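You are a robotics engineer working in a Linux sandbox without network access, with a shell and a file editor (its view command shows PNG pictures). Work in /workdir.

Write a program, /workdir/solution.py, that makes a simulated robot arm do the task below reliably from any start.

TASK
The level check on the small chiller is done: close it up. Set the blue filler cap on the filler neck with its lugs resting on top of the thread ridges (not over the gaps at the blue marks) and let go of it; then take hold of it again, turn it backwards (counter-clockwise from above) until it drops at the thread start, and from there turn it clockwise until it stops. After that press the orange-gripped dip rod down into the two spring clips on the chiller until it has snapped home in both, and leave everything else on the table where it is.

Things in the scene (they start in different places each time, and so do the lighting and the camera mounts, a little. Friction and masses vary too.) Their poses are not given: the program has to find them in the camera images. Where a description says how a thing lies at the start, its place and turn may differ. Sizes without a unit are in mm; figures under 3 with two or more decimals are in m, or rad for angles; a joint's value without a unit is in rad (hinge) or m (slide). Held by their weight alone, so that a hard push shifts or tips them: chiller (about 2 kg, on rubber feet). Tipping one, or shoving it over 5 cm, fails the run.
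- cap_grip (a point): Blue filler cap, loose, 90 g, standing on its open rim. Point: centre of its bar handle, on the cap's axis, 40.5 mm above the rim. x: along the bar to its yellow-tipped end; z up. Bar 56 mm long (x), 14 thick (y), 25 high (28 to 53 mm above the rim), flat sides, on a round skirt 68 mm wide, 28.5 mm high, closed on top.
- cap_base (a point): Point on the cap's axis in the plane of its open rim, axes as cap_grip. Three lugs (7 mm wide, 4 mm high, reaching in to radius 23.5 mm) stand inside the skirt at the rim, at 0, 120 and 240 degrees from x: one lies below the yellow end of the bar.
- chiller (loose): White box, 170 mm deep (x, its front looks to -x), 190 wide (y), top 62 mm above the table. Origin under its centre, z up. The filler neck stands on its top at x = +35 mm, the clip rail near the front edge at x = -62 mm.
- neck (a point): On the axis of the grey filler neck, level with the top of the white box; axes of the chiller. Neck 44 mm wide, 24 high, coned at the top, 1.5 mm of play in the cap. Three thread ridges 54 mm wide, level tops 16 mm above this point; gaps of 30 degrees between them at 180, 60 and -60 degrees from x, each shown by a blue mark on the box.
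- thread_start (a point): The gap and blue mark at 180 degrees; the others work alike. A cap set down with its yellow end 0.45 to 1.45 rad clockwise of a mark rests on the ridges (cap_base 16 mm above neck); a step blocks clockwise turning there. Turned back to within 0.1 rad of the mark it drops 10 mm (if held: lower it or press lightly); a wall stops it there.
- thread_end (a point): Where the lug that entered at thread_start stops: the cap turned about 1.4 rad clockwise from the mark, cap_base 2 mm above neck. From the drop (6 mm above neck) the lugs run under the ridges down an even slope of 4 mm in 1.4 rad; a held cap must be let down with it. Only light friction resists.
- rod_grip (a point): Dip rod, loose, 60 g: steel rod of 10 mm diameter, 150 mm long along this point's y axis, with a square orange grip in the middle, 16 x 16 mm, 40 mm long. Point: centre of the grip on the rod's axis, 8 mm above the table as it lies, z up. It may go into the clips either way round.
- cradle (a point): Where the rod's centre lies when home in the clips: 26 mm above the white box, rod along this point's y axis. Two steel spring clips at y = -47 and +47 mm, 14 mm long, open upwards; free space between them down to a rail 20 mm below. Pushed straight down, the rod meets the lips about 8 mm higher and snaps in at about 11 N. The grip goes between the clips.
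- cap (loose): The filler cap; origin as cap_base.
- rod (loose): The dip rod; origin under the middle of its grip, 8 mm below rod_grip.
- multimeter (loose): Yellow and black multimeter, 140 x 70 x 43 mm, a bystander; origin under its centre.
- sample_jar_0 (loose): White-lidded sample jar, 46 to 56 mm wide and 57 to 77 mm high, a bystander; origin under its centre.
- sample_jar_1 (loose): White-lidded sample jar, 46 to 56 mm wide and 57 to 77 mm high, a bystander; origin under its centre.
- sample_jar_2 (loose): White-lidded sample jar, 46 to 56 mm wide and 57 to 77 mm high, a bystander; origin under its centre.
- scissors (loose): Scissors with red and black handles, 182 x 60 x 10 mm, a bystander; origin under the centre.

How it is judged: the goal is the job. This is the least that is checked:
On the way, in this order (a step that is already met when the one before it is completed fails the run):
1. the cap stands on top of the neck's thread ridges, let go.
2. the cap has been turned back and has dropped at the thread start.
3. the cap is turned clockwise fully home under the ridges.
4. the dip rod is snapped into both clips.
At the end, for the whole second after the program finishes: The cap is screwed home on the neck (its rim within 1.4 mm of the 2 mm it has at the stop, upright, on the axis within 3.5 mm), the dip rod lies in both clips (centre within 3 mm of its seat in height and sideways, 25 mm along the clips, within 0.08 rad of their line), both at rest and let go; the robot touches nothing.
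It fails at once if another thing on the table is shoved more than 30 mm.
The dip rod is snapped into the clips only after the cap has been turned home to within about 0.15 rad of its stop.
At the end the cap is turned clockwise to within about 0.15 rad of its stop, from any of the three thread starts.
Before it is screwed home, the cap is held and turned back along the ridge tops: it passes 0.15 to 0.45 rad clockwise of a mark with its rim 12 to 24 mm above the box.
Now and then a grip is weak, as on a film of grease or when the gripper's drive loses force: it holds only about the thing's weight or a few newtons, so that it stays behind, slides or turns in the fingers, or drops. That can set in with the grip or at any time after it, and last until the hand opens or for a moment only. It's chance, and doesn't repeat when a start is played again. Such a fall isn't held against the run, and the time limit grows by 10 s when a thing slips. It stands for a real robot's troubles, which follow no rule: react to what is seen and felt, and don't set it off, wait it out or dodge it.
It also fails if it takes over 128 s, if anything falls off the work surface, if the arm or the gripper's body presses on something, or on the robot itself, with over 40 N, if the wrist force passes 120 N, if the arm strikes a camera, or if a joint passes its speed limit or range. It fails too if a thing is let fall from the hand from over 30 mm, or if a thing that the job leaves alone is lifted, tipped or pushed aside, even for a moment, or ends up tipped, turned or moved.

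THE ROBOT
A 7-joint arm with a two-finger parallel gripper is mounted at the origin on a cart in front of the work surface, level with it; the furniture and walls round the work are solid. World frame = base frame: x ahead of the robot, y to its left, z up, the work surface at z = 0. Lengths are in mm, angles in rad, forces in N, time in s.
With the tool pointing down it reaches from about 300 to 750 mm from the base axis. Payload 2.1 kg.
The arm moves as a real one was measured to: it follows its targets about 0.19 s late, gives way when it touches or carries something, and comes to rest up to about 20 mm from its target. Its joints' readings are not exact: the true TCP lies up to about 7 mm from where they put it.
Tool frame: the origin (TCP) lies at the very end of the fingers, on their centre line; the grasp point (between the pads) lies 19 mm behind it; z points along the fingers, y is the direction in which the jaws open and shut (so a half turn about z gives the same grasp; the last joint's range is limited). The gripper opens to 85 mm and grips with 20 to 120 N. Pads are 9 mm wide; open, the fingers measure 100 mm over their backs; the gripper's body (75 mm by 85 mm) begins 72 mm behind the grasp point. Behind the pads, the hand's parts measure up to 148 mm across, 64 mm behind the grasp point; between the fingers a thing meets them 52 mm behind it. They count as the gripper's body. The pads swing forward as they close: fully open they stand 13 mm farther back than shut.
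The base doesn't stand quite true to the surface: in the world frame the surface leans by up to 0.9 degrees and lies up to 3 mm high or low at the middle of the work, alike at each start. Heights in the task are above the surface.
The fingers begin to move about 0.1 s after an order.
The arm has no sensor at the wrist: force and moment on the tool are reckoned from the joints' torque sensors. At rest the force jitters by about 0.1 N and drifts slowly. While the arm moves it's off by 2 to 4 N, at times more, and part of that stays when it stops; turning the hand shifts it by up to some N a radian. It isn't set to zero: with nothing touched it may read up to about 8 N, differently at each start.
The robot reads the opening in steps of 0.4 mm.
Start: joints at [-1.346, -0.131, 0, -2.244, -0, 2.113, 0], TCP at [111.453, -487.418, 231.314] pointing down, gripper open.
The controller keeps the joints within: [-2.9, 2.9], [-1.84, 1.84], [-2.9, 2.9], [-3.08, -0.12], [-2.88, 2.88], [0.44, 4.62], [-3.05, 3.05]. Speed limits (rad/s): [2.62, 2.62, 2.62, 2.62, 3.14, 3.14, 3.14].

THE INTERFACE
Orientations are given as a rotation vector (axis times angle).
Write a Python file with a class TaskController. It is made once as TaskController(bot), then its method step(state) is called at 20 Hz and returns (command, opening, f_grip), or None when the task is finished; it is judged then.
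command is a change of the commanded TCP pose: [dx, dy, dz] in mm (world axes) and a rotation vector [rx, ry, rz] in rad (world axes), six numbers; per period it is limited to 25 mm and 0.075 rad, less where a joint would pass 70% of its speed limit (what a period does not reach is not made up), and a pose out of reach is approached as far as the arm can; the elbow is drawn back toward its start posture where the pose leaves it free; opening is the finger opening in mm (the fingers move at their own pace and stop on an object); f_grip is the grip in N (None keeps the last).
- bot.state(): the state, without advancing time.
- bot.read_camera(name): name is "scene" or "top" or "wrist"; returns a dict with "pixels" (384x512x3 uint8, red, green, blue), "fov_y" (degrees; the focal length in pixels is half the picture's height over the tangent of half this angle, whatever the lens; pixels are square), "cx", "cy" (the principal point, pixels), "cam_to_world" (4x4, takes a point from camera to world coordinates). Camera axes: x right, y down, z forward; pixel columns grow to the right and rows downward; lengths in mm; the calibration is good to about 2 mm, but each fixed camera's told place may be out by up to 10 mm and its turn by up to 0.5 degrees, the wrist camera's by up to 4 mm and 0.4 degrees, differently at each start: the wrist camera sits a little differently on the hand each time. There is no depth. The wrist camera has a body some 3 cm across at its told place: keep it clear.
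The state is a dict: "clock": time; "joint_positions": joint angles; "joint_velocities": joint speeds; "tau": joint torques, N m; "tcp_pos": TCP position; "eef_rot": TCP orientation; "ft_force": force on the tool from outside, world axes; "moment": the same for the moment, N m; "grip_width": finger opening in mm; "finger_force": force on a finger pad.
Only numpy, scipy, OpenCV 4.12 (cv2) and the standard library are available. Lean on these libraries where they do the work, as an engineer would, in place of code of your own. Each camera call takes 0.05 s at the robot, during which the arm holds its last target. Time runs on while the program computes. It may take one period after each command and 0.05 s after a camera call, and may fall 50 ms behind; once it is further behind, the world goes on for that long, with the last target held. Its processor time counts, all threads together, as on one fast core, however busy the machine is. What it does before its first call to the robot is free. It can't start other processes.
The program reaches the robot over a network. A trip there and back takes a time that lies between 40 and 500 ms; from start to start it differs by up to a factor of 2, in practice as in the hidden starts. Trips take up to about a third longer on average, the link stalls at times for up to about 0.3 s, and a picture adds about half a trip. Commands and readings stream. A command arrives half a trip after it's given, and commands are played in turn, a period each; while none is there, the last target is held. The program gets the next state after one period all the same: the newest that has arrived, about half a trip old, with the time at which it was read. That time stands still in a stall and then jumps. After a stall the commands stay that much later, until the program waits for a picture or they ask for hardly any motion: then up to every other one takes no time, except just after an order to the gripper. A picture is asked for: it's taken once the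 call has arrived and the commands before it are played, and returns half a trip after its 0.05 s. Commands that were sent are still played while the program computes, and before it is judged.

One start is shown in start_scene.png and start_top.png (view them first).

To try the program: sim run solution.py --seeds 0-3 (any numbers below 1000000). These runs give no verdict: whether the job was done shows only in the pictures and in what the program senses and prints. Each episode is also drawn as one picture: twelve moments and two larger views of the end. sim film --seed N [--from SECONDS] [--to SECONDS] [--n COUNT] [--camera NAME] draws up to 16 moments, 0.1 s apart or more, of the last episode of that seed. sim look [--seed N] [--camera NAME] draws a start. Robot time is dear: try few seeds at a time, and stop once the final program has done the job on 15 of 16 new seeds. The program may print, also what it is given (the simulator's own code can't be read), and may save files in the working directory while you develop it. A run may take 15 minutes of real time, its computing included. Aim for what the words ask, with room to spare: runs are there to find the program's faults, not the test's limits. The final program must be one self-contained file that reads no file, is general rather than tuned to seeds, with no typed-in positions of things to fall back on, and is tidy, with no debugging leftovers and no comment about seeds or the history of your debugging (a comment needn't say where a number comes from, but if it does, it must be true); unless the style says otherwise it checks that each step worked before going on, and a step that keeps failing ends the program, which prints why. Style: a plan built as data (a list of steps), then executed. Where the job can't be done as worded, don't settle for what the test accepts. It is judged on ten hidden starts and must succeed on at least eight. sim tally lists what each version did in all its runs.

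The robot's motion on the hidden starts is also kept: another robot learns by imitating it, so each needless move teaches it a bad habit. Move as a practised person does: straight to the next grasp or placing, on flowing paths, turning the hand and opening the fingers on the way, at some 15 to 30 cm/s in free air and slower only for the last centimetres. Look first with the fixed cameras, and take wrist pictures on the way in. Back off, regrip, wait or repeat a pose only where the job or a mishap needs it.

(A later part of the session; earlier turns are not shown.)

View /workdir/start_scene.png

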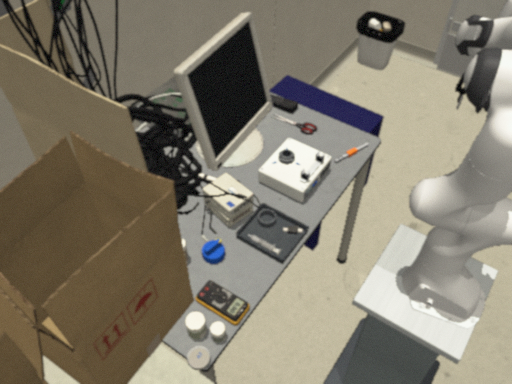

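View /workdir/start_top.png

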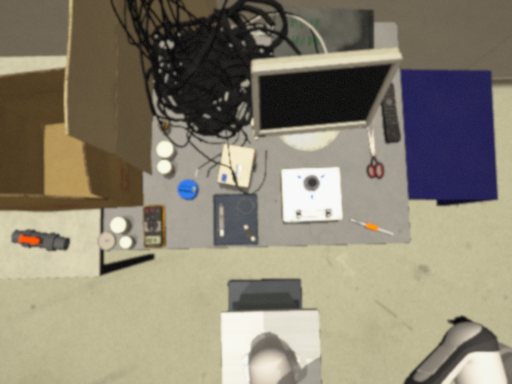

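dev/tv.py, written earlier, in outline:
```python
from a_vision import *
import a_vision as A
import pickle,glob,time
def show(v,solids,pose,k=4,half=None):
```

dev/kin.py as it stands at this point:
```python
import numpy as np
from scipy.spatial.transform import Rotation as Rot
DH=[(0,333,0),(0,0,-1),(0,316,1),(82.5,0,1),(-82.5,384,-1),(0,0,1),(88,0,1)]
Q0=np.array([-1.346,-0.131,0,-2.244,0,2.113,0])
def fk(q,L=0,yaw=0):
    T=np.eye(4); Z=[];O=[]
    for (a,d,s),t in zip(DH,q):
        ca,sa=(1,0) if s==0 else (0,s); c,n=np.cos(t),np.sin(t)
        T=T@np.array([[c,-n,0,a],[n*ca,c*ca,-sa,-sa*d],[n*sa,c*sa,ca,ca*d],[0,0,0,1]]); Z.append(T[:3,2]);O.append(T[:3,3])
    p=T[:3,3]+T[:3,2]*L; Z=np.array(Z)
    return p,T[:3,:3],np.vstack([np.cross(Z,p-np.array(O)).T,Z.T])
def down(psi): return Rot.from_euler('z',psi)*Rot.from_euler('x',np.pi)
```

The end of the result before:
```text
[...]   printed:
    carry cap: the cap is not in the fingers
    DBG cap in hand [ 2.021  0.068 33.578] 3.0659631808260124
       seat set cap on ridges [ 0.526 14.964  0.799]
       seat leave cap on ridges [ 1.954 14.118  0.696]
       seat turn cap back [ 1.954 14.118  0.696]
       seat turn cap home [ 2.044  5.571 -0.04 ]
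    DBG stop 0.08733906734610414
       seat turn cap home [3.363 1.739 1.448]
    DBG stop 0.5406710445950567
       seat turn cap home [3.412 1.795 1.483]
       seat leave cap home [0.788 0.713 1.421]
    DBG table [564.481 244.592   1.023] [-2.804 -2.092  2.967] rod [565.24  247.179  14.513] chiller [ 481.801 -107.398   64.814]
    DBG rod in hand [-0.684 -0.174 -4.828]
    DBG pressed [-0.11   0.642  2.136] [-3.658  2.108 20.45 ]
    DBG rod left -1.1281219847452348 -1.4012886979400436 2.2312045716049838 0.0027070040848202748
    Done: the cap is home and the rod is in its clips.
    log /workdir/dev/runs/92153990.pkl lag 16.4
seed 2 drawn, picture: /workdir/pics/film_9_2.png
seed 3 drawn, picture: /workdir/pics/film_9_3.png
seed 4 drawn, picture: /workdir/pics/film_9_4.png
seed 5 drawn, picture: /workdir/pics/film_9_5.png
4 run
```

```bash
cd /workdir/dev; for r in 92153990 92153920 92153822 92153894; do python3 pl.py $r; echo; cp ../m2.png /tmp/$r.png; done; python3 -c "
import cv2,numpy as np
cv2.imwrite('../m2.png',np.vstack([cv2.imread('/tmp/%s.png'%r)[:768] for r in (92153920,92153990)]))"
```

View /workdir/m.png

View /workdir/m2.png

View /workdir/pics/film_9_5.png

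```text
0.0 reach cap | 3.8 take cap | 6.2 carry cap | 7.4 give up cap | 7.6 reach cap | 8.7 take cap | 11.2 carry cap | 14.6 set cap on ridges | 16.4 leave cap on ridges | 16.9 retake cap | 18.7 turn cap back | 21.5 turn cap home | 25.9 leave cap home | 26.2 reach rod | 29.7 take rod | 33.7 carry rod | 37.2 press rod home | 40.1 leave rod home | 40.5 withdraw | 
 reach cap measure_cap [ 399.18  -413.796    5.426   -0.003    0.      -2.612]
 reach cap measure_cap [ 401.094 -417.287    4.958   -0.007    0.      -2.728]
 carry cap measure_chiller [ 482.558 -109.188   64.242    0.004    0.026    0.102]
 carry cap measure_cap [ 510.951 -100.619  129.254   -0.005    0.01     2.498]
 leave cap on ridges measure_chiller [ 482.457 -107.533   64.726    0.004    0.026    0.104]
 leave cap on ridges measure_cap [ 517.395 -105.484   78.64     0.002    0.026    2.549]
 leave cap home measure_chiller [ 481.801 -107.398   64.814    0.004    0.026    0.104]
 leave cap home measure_cap [ 517.056 -104.402   65.292    0.005    0.04     1.825]
 reach rod measure_rod [565.24  247.179  14.513   0.003  -0.002  -2.762]
 carry rod measure_chiller [ 482.411 -104.38    65.107    0.004    0.026    0.101]
 carry rod measure_rod [ 420.294 -112.326  143.671    0.001    0.033    1.635]
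 leave rod home measure_chiller [ 482.553 -102.347   65.398    0.004    0.026    0.104]
 leave rod home measure_rod [ 420.038 -109.548   94.106    0.008    0.033    1.677]
0.0 reach cap | 3.5 take cap | 6.0 carry cap | 8.9 set cap on ridges | 10.8 leave cap on ridges | 11.3 retake cap | 12.8 turn cap back | 16.0 turn cap home | 19.3 leave cap home | 19.6 reach rod | 23.9 take rod | 28.0 carry rod | 31.8 press rod home | 34.5 leave rod home | 35.0 withdraw | 
 reach cap measure_cap [ 417.936 -375.343    6.119   -0.001    0.003    2.845]
 carry cap measure_chiller [ 493.62  -161.894   65.286    0.011    0.028    0.084]
 carry cap measure_cap [ 526.549 -161.183  127.632    0.001    0.012    2.396]
 leave cap on ridges measure_chiller [ 493.76  -160.152   65.302    0.011    0.028    0.087]
 leave cap on ridges measure_cap [ 528.188 -159.846   82.714    0.002    0.028    2.436]
 leave cap home measure_chiller [ 493.337 -159.671   65.493    0.011    0.028    0.09 ]
 leave cap home measure_cap [ 528.66  -157.534   67.058    0.005    0.035    1.803]
 reach rod measure_rod [530.556 285.176  18.352   0.004   0.001   1.184]
 carry rod measure_chiller [ 493.499 -155.641   66.567    0.011    0.028    0.085]
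 carry rod measure_rod [ 429.091 -156.068  144.384    0.018    0.031    1.676]
 leave rod home measure_chiller [ 493.882 -154.061   66.242    0.011    0.028    0.086]
 leave rod home measure_rod [ 431.207 -160.569   97.297    0.016    0.037    1.659]
0.0 reach cap | 5.4 take cap | 8.1 carry cap | 11.7 set cap on ridges | 13.7 leave cap on ridges | 14.1 retake cap | 15.6 turn cap back | 18.6 turn cap home | 22.0 leave cap home | 22.4 reach rod | 25.0 take rod | 29.0 carry rod | 32.0 press rod home | 34.8 leave rod home | 35.2 withdraw | 
 reach cap measure_cap [448.05  235.233   1.722  -0.003   0.     -2.509]
 carry cap measure_chiller [ 478.122 -138.403   64.521    0.012    0.026    0.314]
 carry cap measure_cap [ 497.005 -118.389  127.869   -0.003    0.004    2.61 ]
 leave cap on ridges measure_chiller [ 477.676 -137.111   65.061    0.012    0.026    0.317]
 leave cap on ridges measure_cap [ 511.356 -126.478   80.318    0.004    0.023    2.66 ]
 leave cap home measure_chiller [ 476.955 -136.855   64.734    0.012    0.026    0.315]
 leave cap home measure_cap [ 510.994 -126.332   66.794    0.006    0.031    2.039]
 reach rod measure_rod [ 546.918 -373.748   22.759    0.      -0.003   -1.511]
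 carry rod measure_chiller [ 476.452 -134.63    64.567    0.012    0.026    0.316]
 carry rod measure_rod [ 424.371 -157.8    144.001    0.009    0.028   -1.267]
 leave rod home measure_chiller [ 476.904 -132.433   65.737    0.012    0.026    0.318]
 leave rod home measure_rod [ 418.02  -154.617   93.658    0.011    0.024    1.888]
0.0 reach cap | 5.1 take cap | 7.4 carry cap | 11.2 set cap on ridges | 13.0 leave cap on ridges | 13.4 retake cap | 14.9 turn cap back | 17.7 turn cap home | 20.9 leave cap home | 21.4 reach rod | 24.4 take rod | 28.3 carry rod | 30.6 press rod home | 34.5 leave rod home | 35.0 retake rod | 36.3 press rod home | 38.1 leave rod home | 38.5 withdraw | 
 reach cap measure_cap [521.842 243.658   0.024  -0.003   0.003  -0.872]
 carry cap measure_chiller [ 536.491 -210.987   64.693    0.012    0.014    0.152]
 carry cap measure_cap [ 567.233 -197.955  127.122   -0.005   -0.006    0.261]
 leave cap on ridges measure_chiller [ 536.623 -209.78    65.137    0.012    0.014    0.153]
 leave cap on ridges measure_cap [ 572.476 -203.856   80.267    0.012    0.023    0.435]
 leave cap home measure_chiller [ 536.73  -209.575   65.404    0.012    0.015    0.155]
 leave cap home measure_cap [ 571.51  -204.374   66.193    0.014    0.027   -0.213]
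 reach rod measure_rod [ 406.645 -389.382   24.216   -0.004   -0.002   -1.79 ]
 carry rod measure_chiller [ 536.614 -207.351   64.633    0.012    0.015    0.157]
 carry rod measure_rod [ 477.762 -218.424  138.1      0.013    0.021   -1.452]
 leave rod home measure_chiller [ 536.634 -205.996   65.439    0.012    0.015    0.158]
 leave rod home measure_rod [ 474.829 -217.752   95.506    0.008    0.007    1.729]
 leave rod home measure_chiller [ 536.657 -205.939   65.542    0.012    0.016    0.157]
 leave rod home measure_rod [ 474.896 -217.592   95.861    0.008    0.007    1.725]
```

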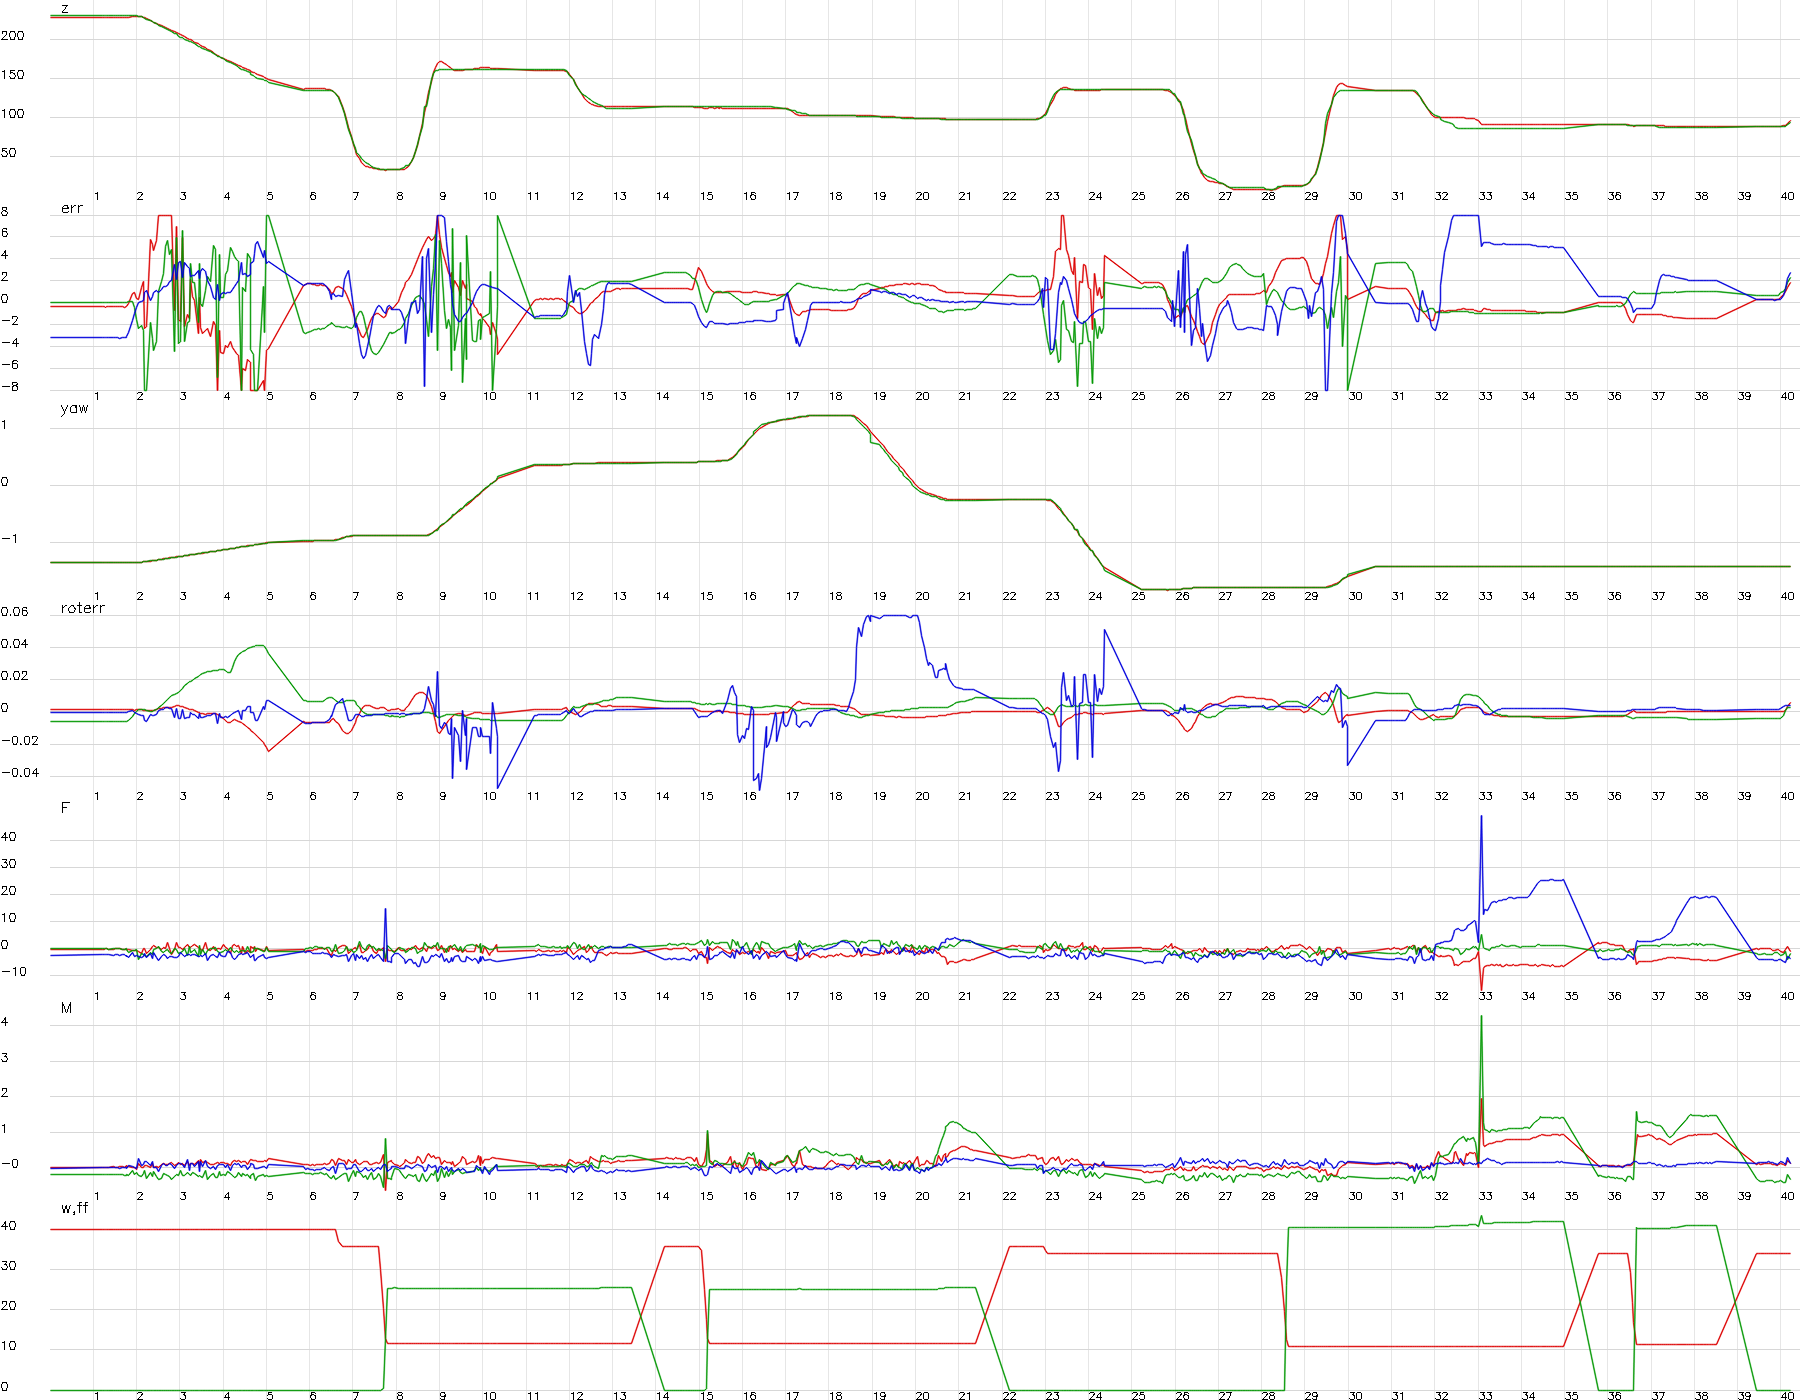

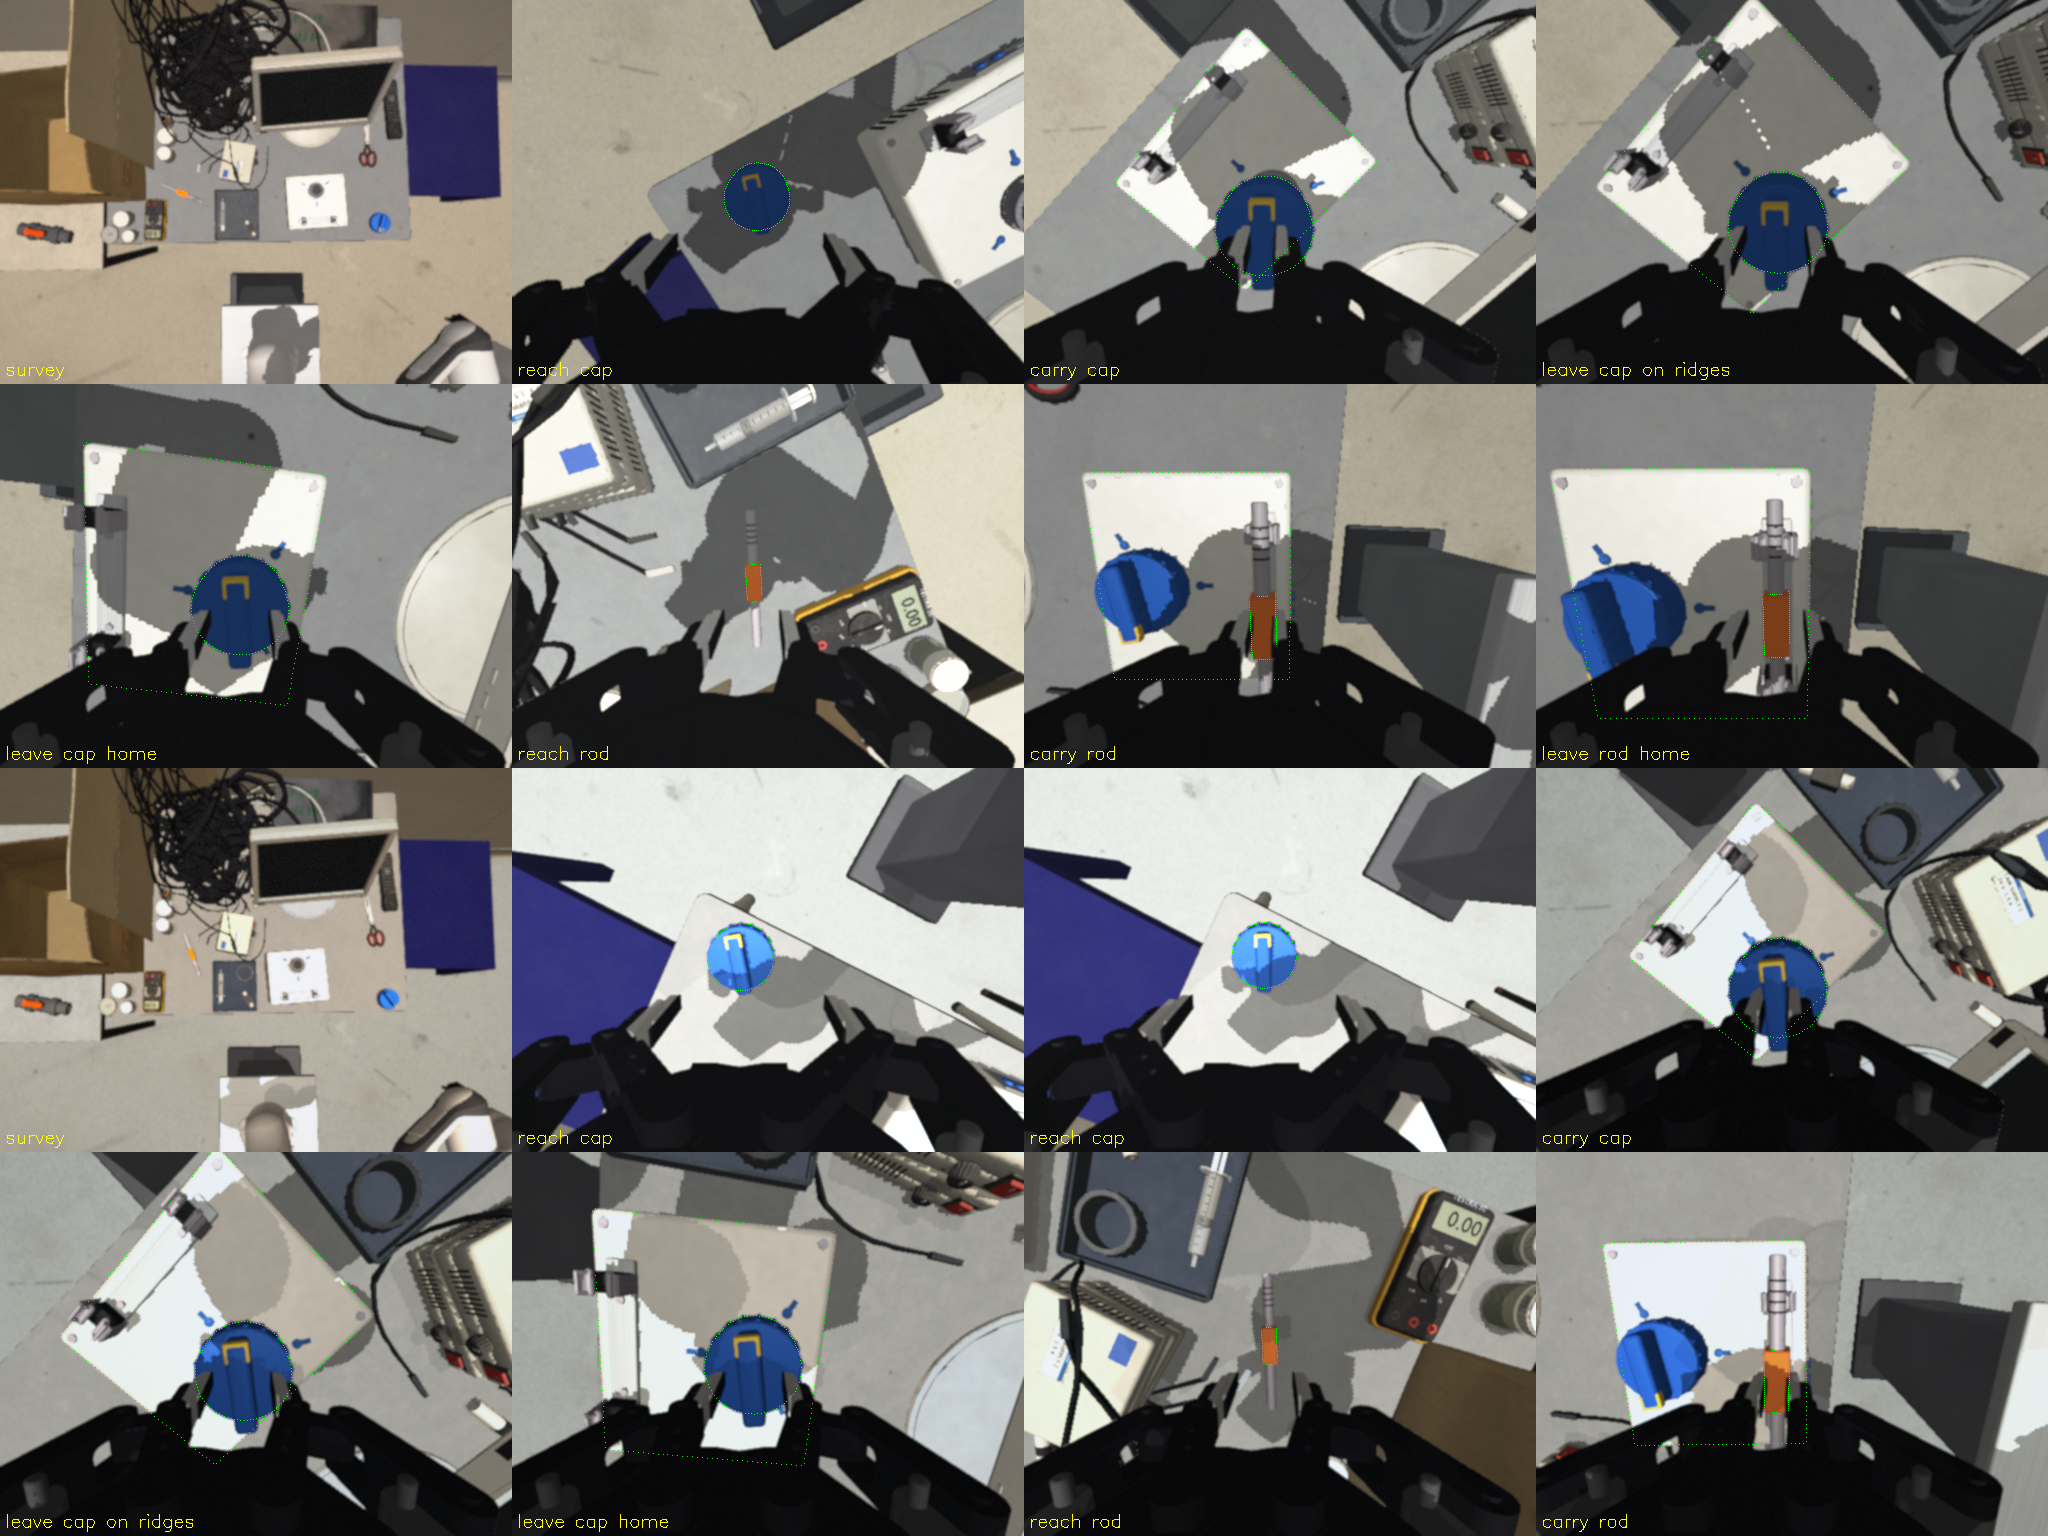

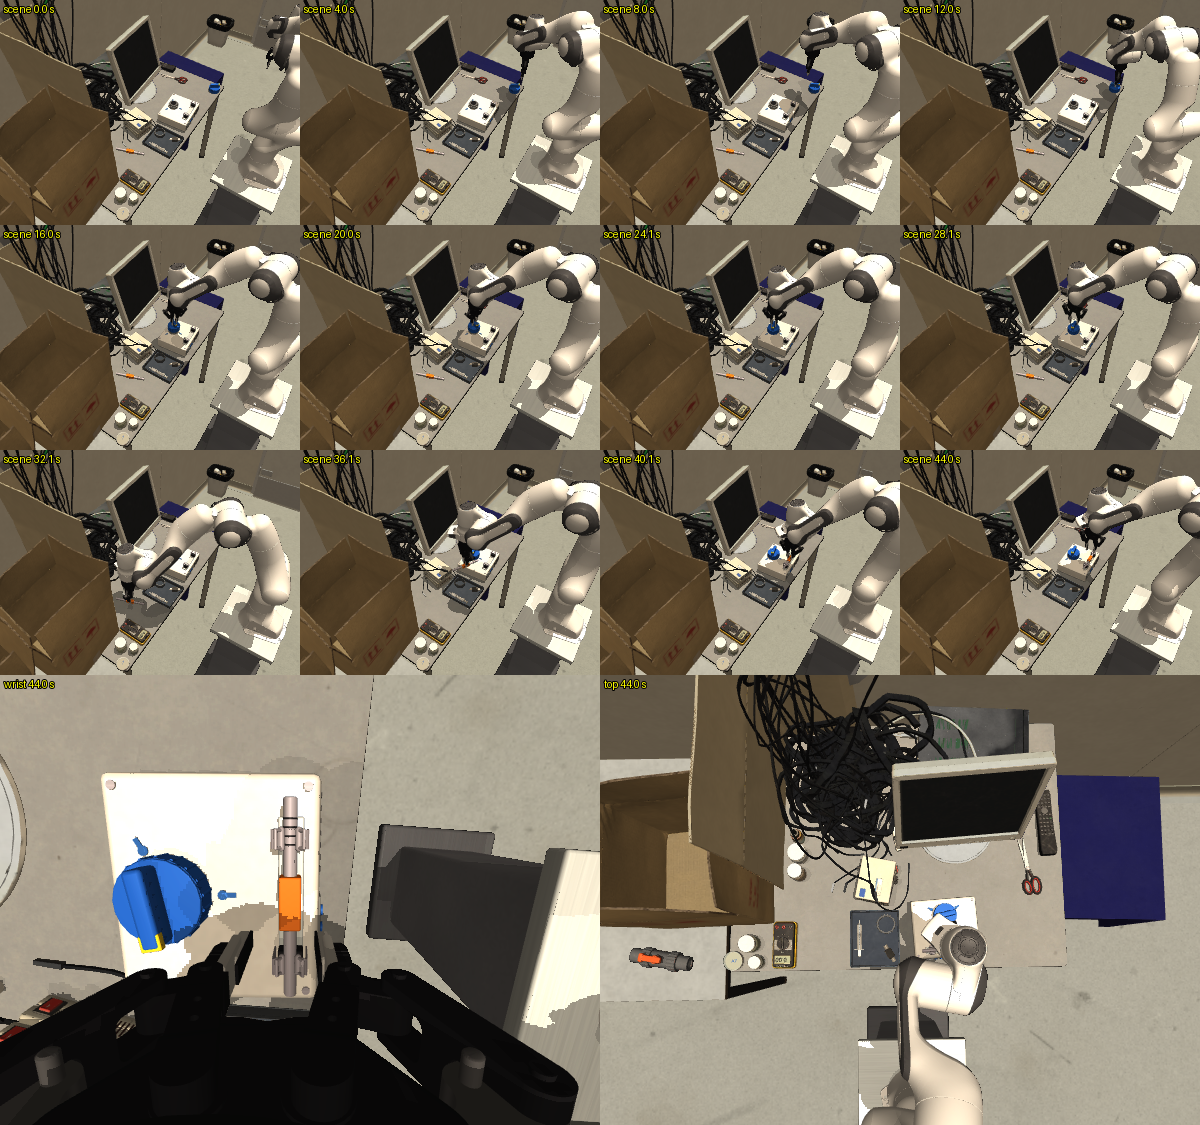

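```bash
cd /workdir/dev; cat > bundle.py <<'E'
import os,sys
from tv import *
import kin
def FK(q): p,R,_=kin.fk(q,298.426);return Pose(R,p)
def tw(a,b): return np.r_[b.p-a.p,Rotation.from_matrix(b.R@a.R.T).as_rotvec()]
def P6(x): return Pose(Rotation.from_rotvec(x[3:]).as_matrix(),x[:3])
runs=[]
for r in sys.argv[1:]:
    log,pics=pickle.load(open('runs/%s.pkl'%r,'rb'));st=log[0]['st'];h0=FK(st['joint_positions'])
    cal=pics[1];told=h0.inverse()@View(cal['shot']).camera;true=Pose(*cal['m'][0][3]).inverse()@View(cal['shot']).camera
    obs=[];tv_=View(pics[0]['shot']);top=spot_chiller(tv_);tops=dict(measure_cap=spot_cap(tv_,[0]),measure_rod=spot_rod(tv_,[0]));first={}
    for p in pics[2:]:
        v=View(p['shot']);hand=v.camera@told.inverse();q=log[min(p['k']+1,len(log)-1)]['st']['joint_positions'].copy()
        for i in range(3): q=q+np.linalg.pinv(kin.fk(q,298.426)[2])@tw(FK(q),hand)
        for n,cam,g,res in p['m']:
            if res is None: continue
            v.camera=Pose(*cam)
            if n=='measure_chiller':
                c=measure_chiller(v,Pose(*res),0.05)
                obs.append((q,v.camera.inverse()@c,'rod' in p['step']))
            elif 'reach' in p['step'] and n not in first: first[n]=(q,v.camera.inverse()@Pose(*res))
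    runs.append((true,obs,top,tops,first))
def res(x,mode,show=False):
    out=[];n=len(runs)
    for i,(true,obs,top,tops,first) in enumerate(runs):
        dq=x[:7]*mode;y=x[9+12*i:9+12*i+12];m=P6(y[:6])@true;ch=Pose(Rotation.from_rotvec([x[7],x[8],0]).as_matrix()@spin(top.yaw+y[9]),top.p+y[6:9])
        out+=[y[:3]/.7,y[3:6]/.004,y[6:9]/[8,8,3],y[9:10]/.008,y[10:]]
        for q,c,rod in obs:
            e=tw(ch,FK(q+dq)@m@c);out.append(e/[.5,.5,.7,.008,.008,.002])
            if show:print(i,e)
        for k,(q,c) in first.items():
            e=(FK(q+dq)@m@c).p-tops[k].p-y[6:9];out.append(e[:2]/5)
            if show:print(i,k,(FK(q+dq)@m@c).p,e[:2])
        if show: print('   chiller',ch.p,y[6:10])
    return np.concatenate(out+[x[:7]/.02,x[7:9]/.01])
for mode in (0,1):
    s=least_squares(res,np.zeros(9+12*len(runs)),args=(mode,),loss='soft_l1',x_scale='jac');print(mode,s.cost,s.x[:9].round(4),np.sqrt(np.diag(np.linalg.inv(s.jac.T@s.jac)))[:9].round(4))
res(s.x,1,True)
E
python3 bundle.py 92151268 92153990 92153920 92153822 92153894
```

```text
0 119.51613105758531 [ 0.     0.     0.     0.     0.     0.     0.    -0.023  0.008] [0.02  0.02  0.02  0.02  0.02  0.02  0.02  0.002 0.003]
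1 57.719185932205555 [-0.01   0.001  0.005 -0.004  0.023 -0.008  0.017 -0.005  0.018] [0.009 0.003 0.007 0.005 0.003 0.004 0.006 0.003 0.004]
0 [ 0.007 -0.112 -0.505  0.005 -0.001  0.   ]
0 [-0.085  0.02  -0.043  0.007 -0.004  0.   ]
0 [-0.076  0.033  0.142 -0.003 -0.001 -0.   ]
0 [-0.097  0.058 -0.204 -0.001  0.003 -0.   ]
0 [ 0.302  0.011  0.812 -0.001  0.01   0.   ]
0 measure_cap [ 442.91  -320.698    1.428] [-0.326 -4.96 ]
0 measure_rod [453.373 243.486   6.311] [ 1.091 -0.407]
   chiller [ 501.106 -124.426   62.398] [  6.36  -13.924   0.398  -0.   ]
1 [-0.115  0.056 -1.017 -0.005 -0.003  0.001]
1 [ 0.058  0.157 -0.255 -0.004 -0.003  0.002]
1 [-0.096 -0.284 -0.457  0.001  0.003  0.001]
1 [ 0.114  0.056  2.571 -0.008  0.036 -0.004]
1 [ 0.065 -0.004  0.851 -0.001  0.007 -0.001]
1 measure_cap [ 396.139 -406.747    2.234] [ 0.455 -3.352]
1 measure_rod [557.512 248.006  11.483] [-2.841  1.341]
   chiller [ 477.252 -103.34    62.316] [ 1.646 -1.318  0.316  0.   ]
2 [-0.003 -0.109  1.208  0.001  0.002 -0.003]
2 [-0.039 -0.328  1.379  0.005  0.003 -0.002]
2 [ 0.416  0.327 -0.213 -0.     0.036 -0.   ]
2 [-0.394  0.099 -1.232  0.014 -0.039  0.003]
2 [ 0.042  0.073 -0.636  0.017 -0.04   0.003]
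2 measure_cap [ 415.019 -368.151    3.227] [-2.258 -0.813]
2 measure_rod [523.1   284.71   15.431] [ 0.431 -3.968]
   chiller [ 488.574 -155.364   60.958] [-1.351  8.155 -1.042 -0.003]
3 [ 0.116 -0.132 -0.39  -0.005  0.009 -0.   ]
3 [-0.029  0.002  0.373 -0.002  0.011  0.001]
3 [-0.203  0.063 -0.573 -0.01   0.025 -0.   ]
3 [ 0.108 -0.053 -0.083 -0.001 -0.004 -0.   ]
3 [ 0.031  0.056  0.758 -0.001 -0.01  -0.   ]
3 measure_cap [440.605 234.373  -1.527] [-3.821  2.889]
3 measure_rod [ 543.935 -367.891   19.193] [2.426 1.859]
   chiller [ 472.331 -132.78    61.57 ] [ 8.959 -5.739 -0.43   0.008]
4 [ 0.132  0.033 -0.274  0.001  0.004  0.001]
4 [-0.026  0.067  0.311  0.002 -0.002 -0.   ]
4 [-0.203  0.053  0.476 -0.006 -0.004  0.001]
4 [ 0.132  0.033 -0.483 -0.    -0.001  0.   ]
4 [-0.137 -0.118 -0.154  0.001 -0.014 -0.001]
4 [ 0.062 -0.147  0.108  0.001 -0.008 -0.001]
4 measure_cap [513.168 243.7    -2.713] [0.141 1.808]
4 measure_rod [ 403.589 -382.318   20.992] [0.67  6.214]
   chiller [ 531.652 -204.856   61.653] [-8.371 -4.656 -0.347 -0.001]
```

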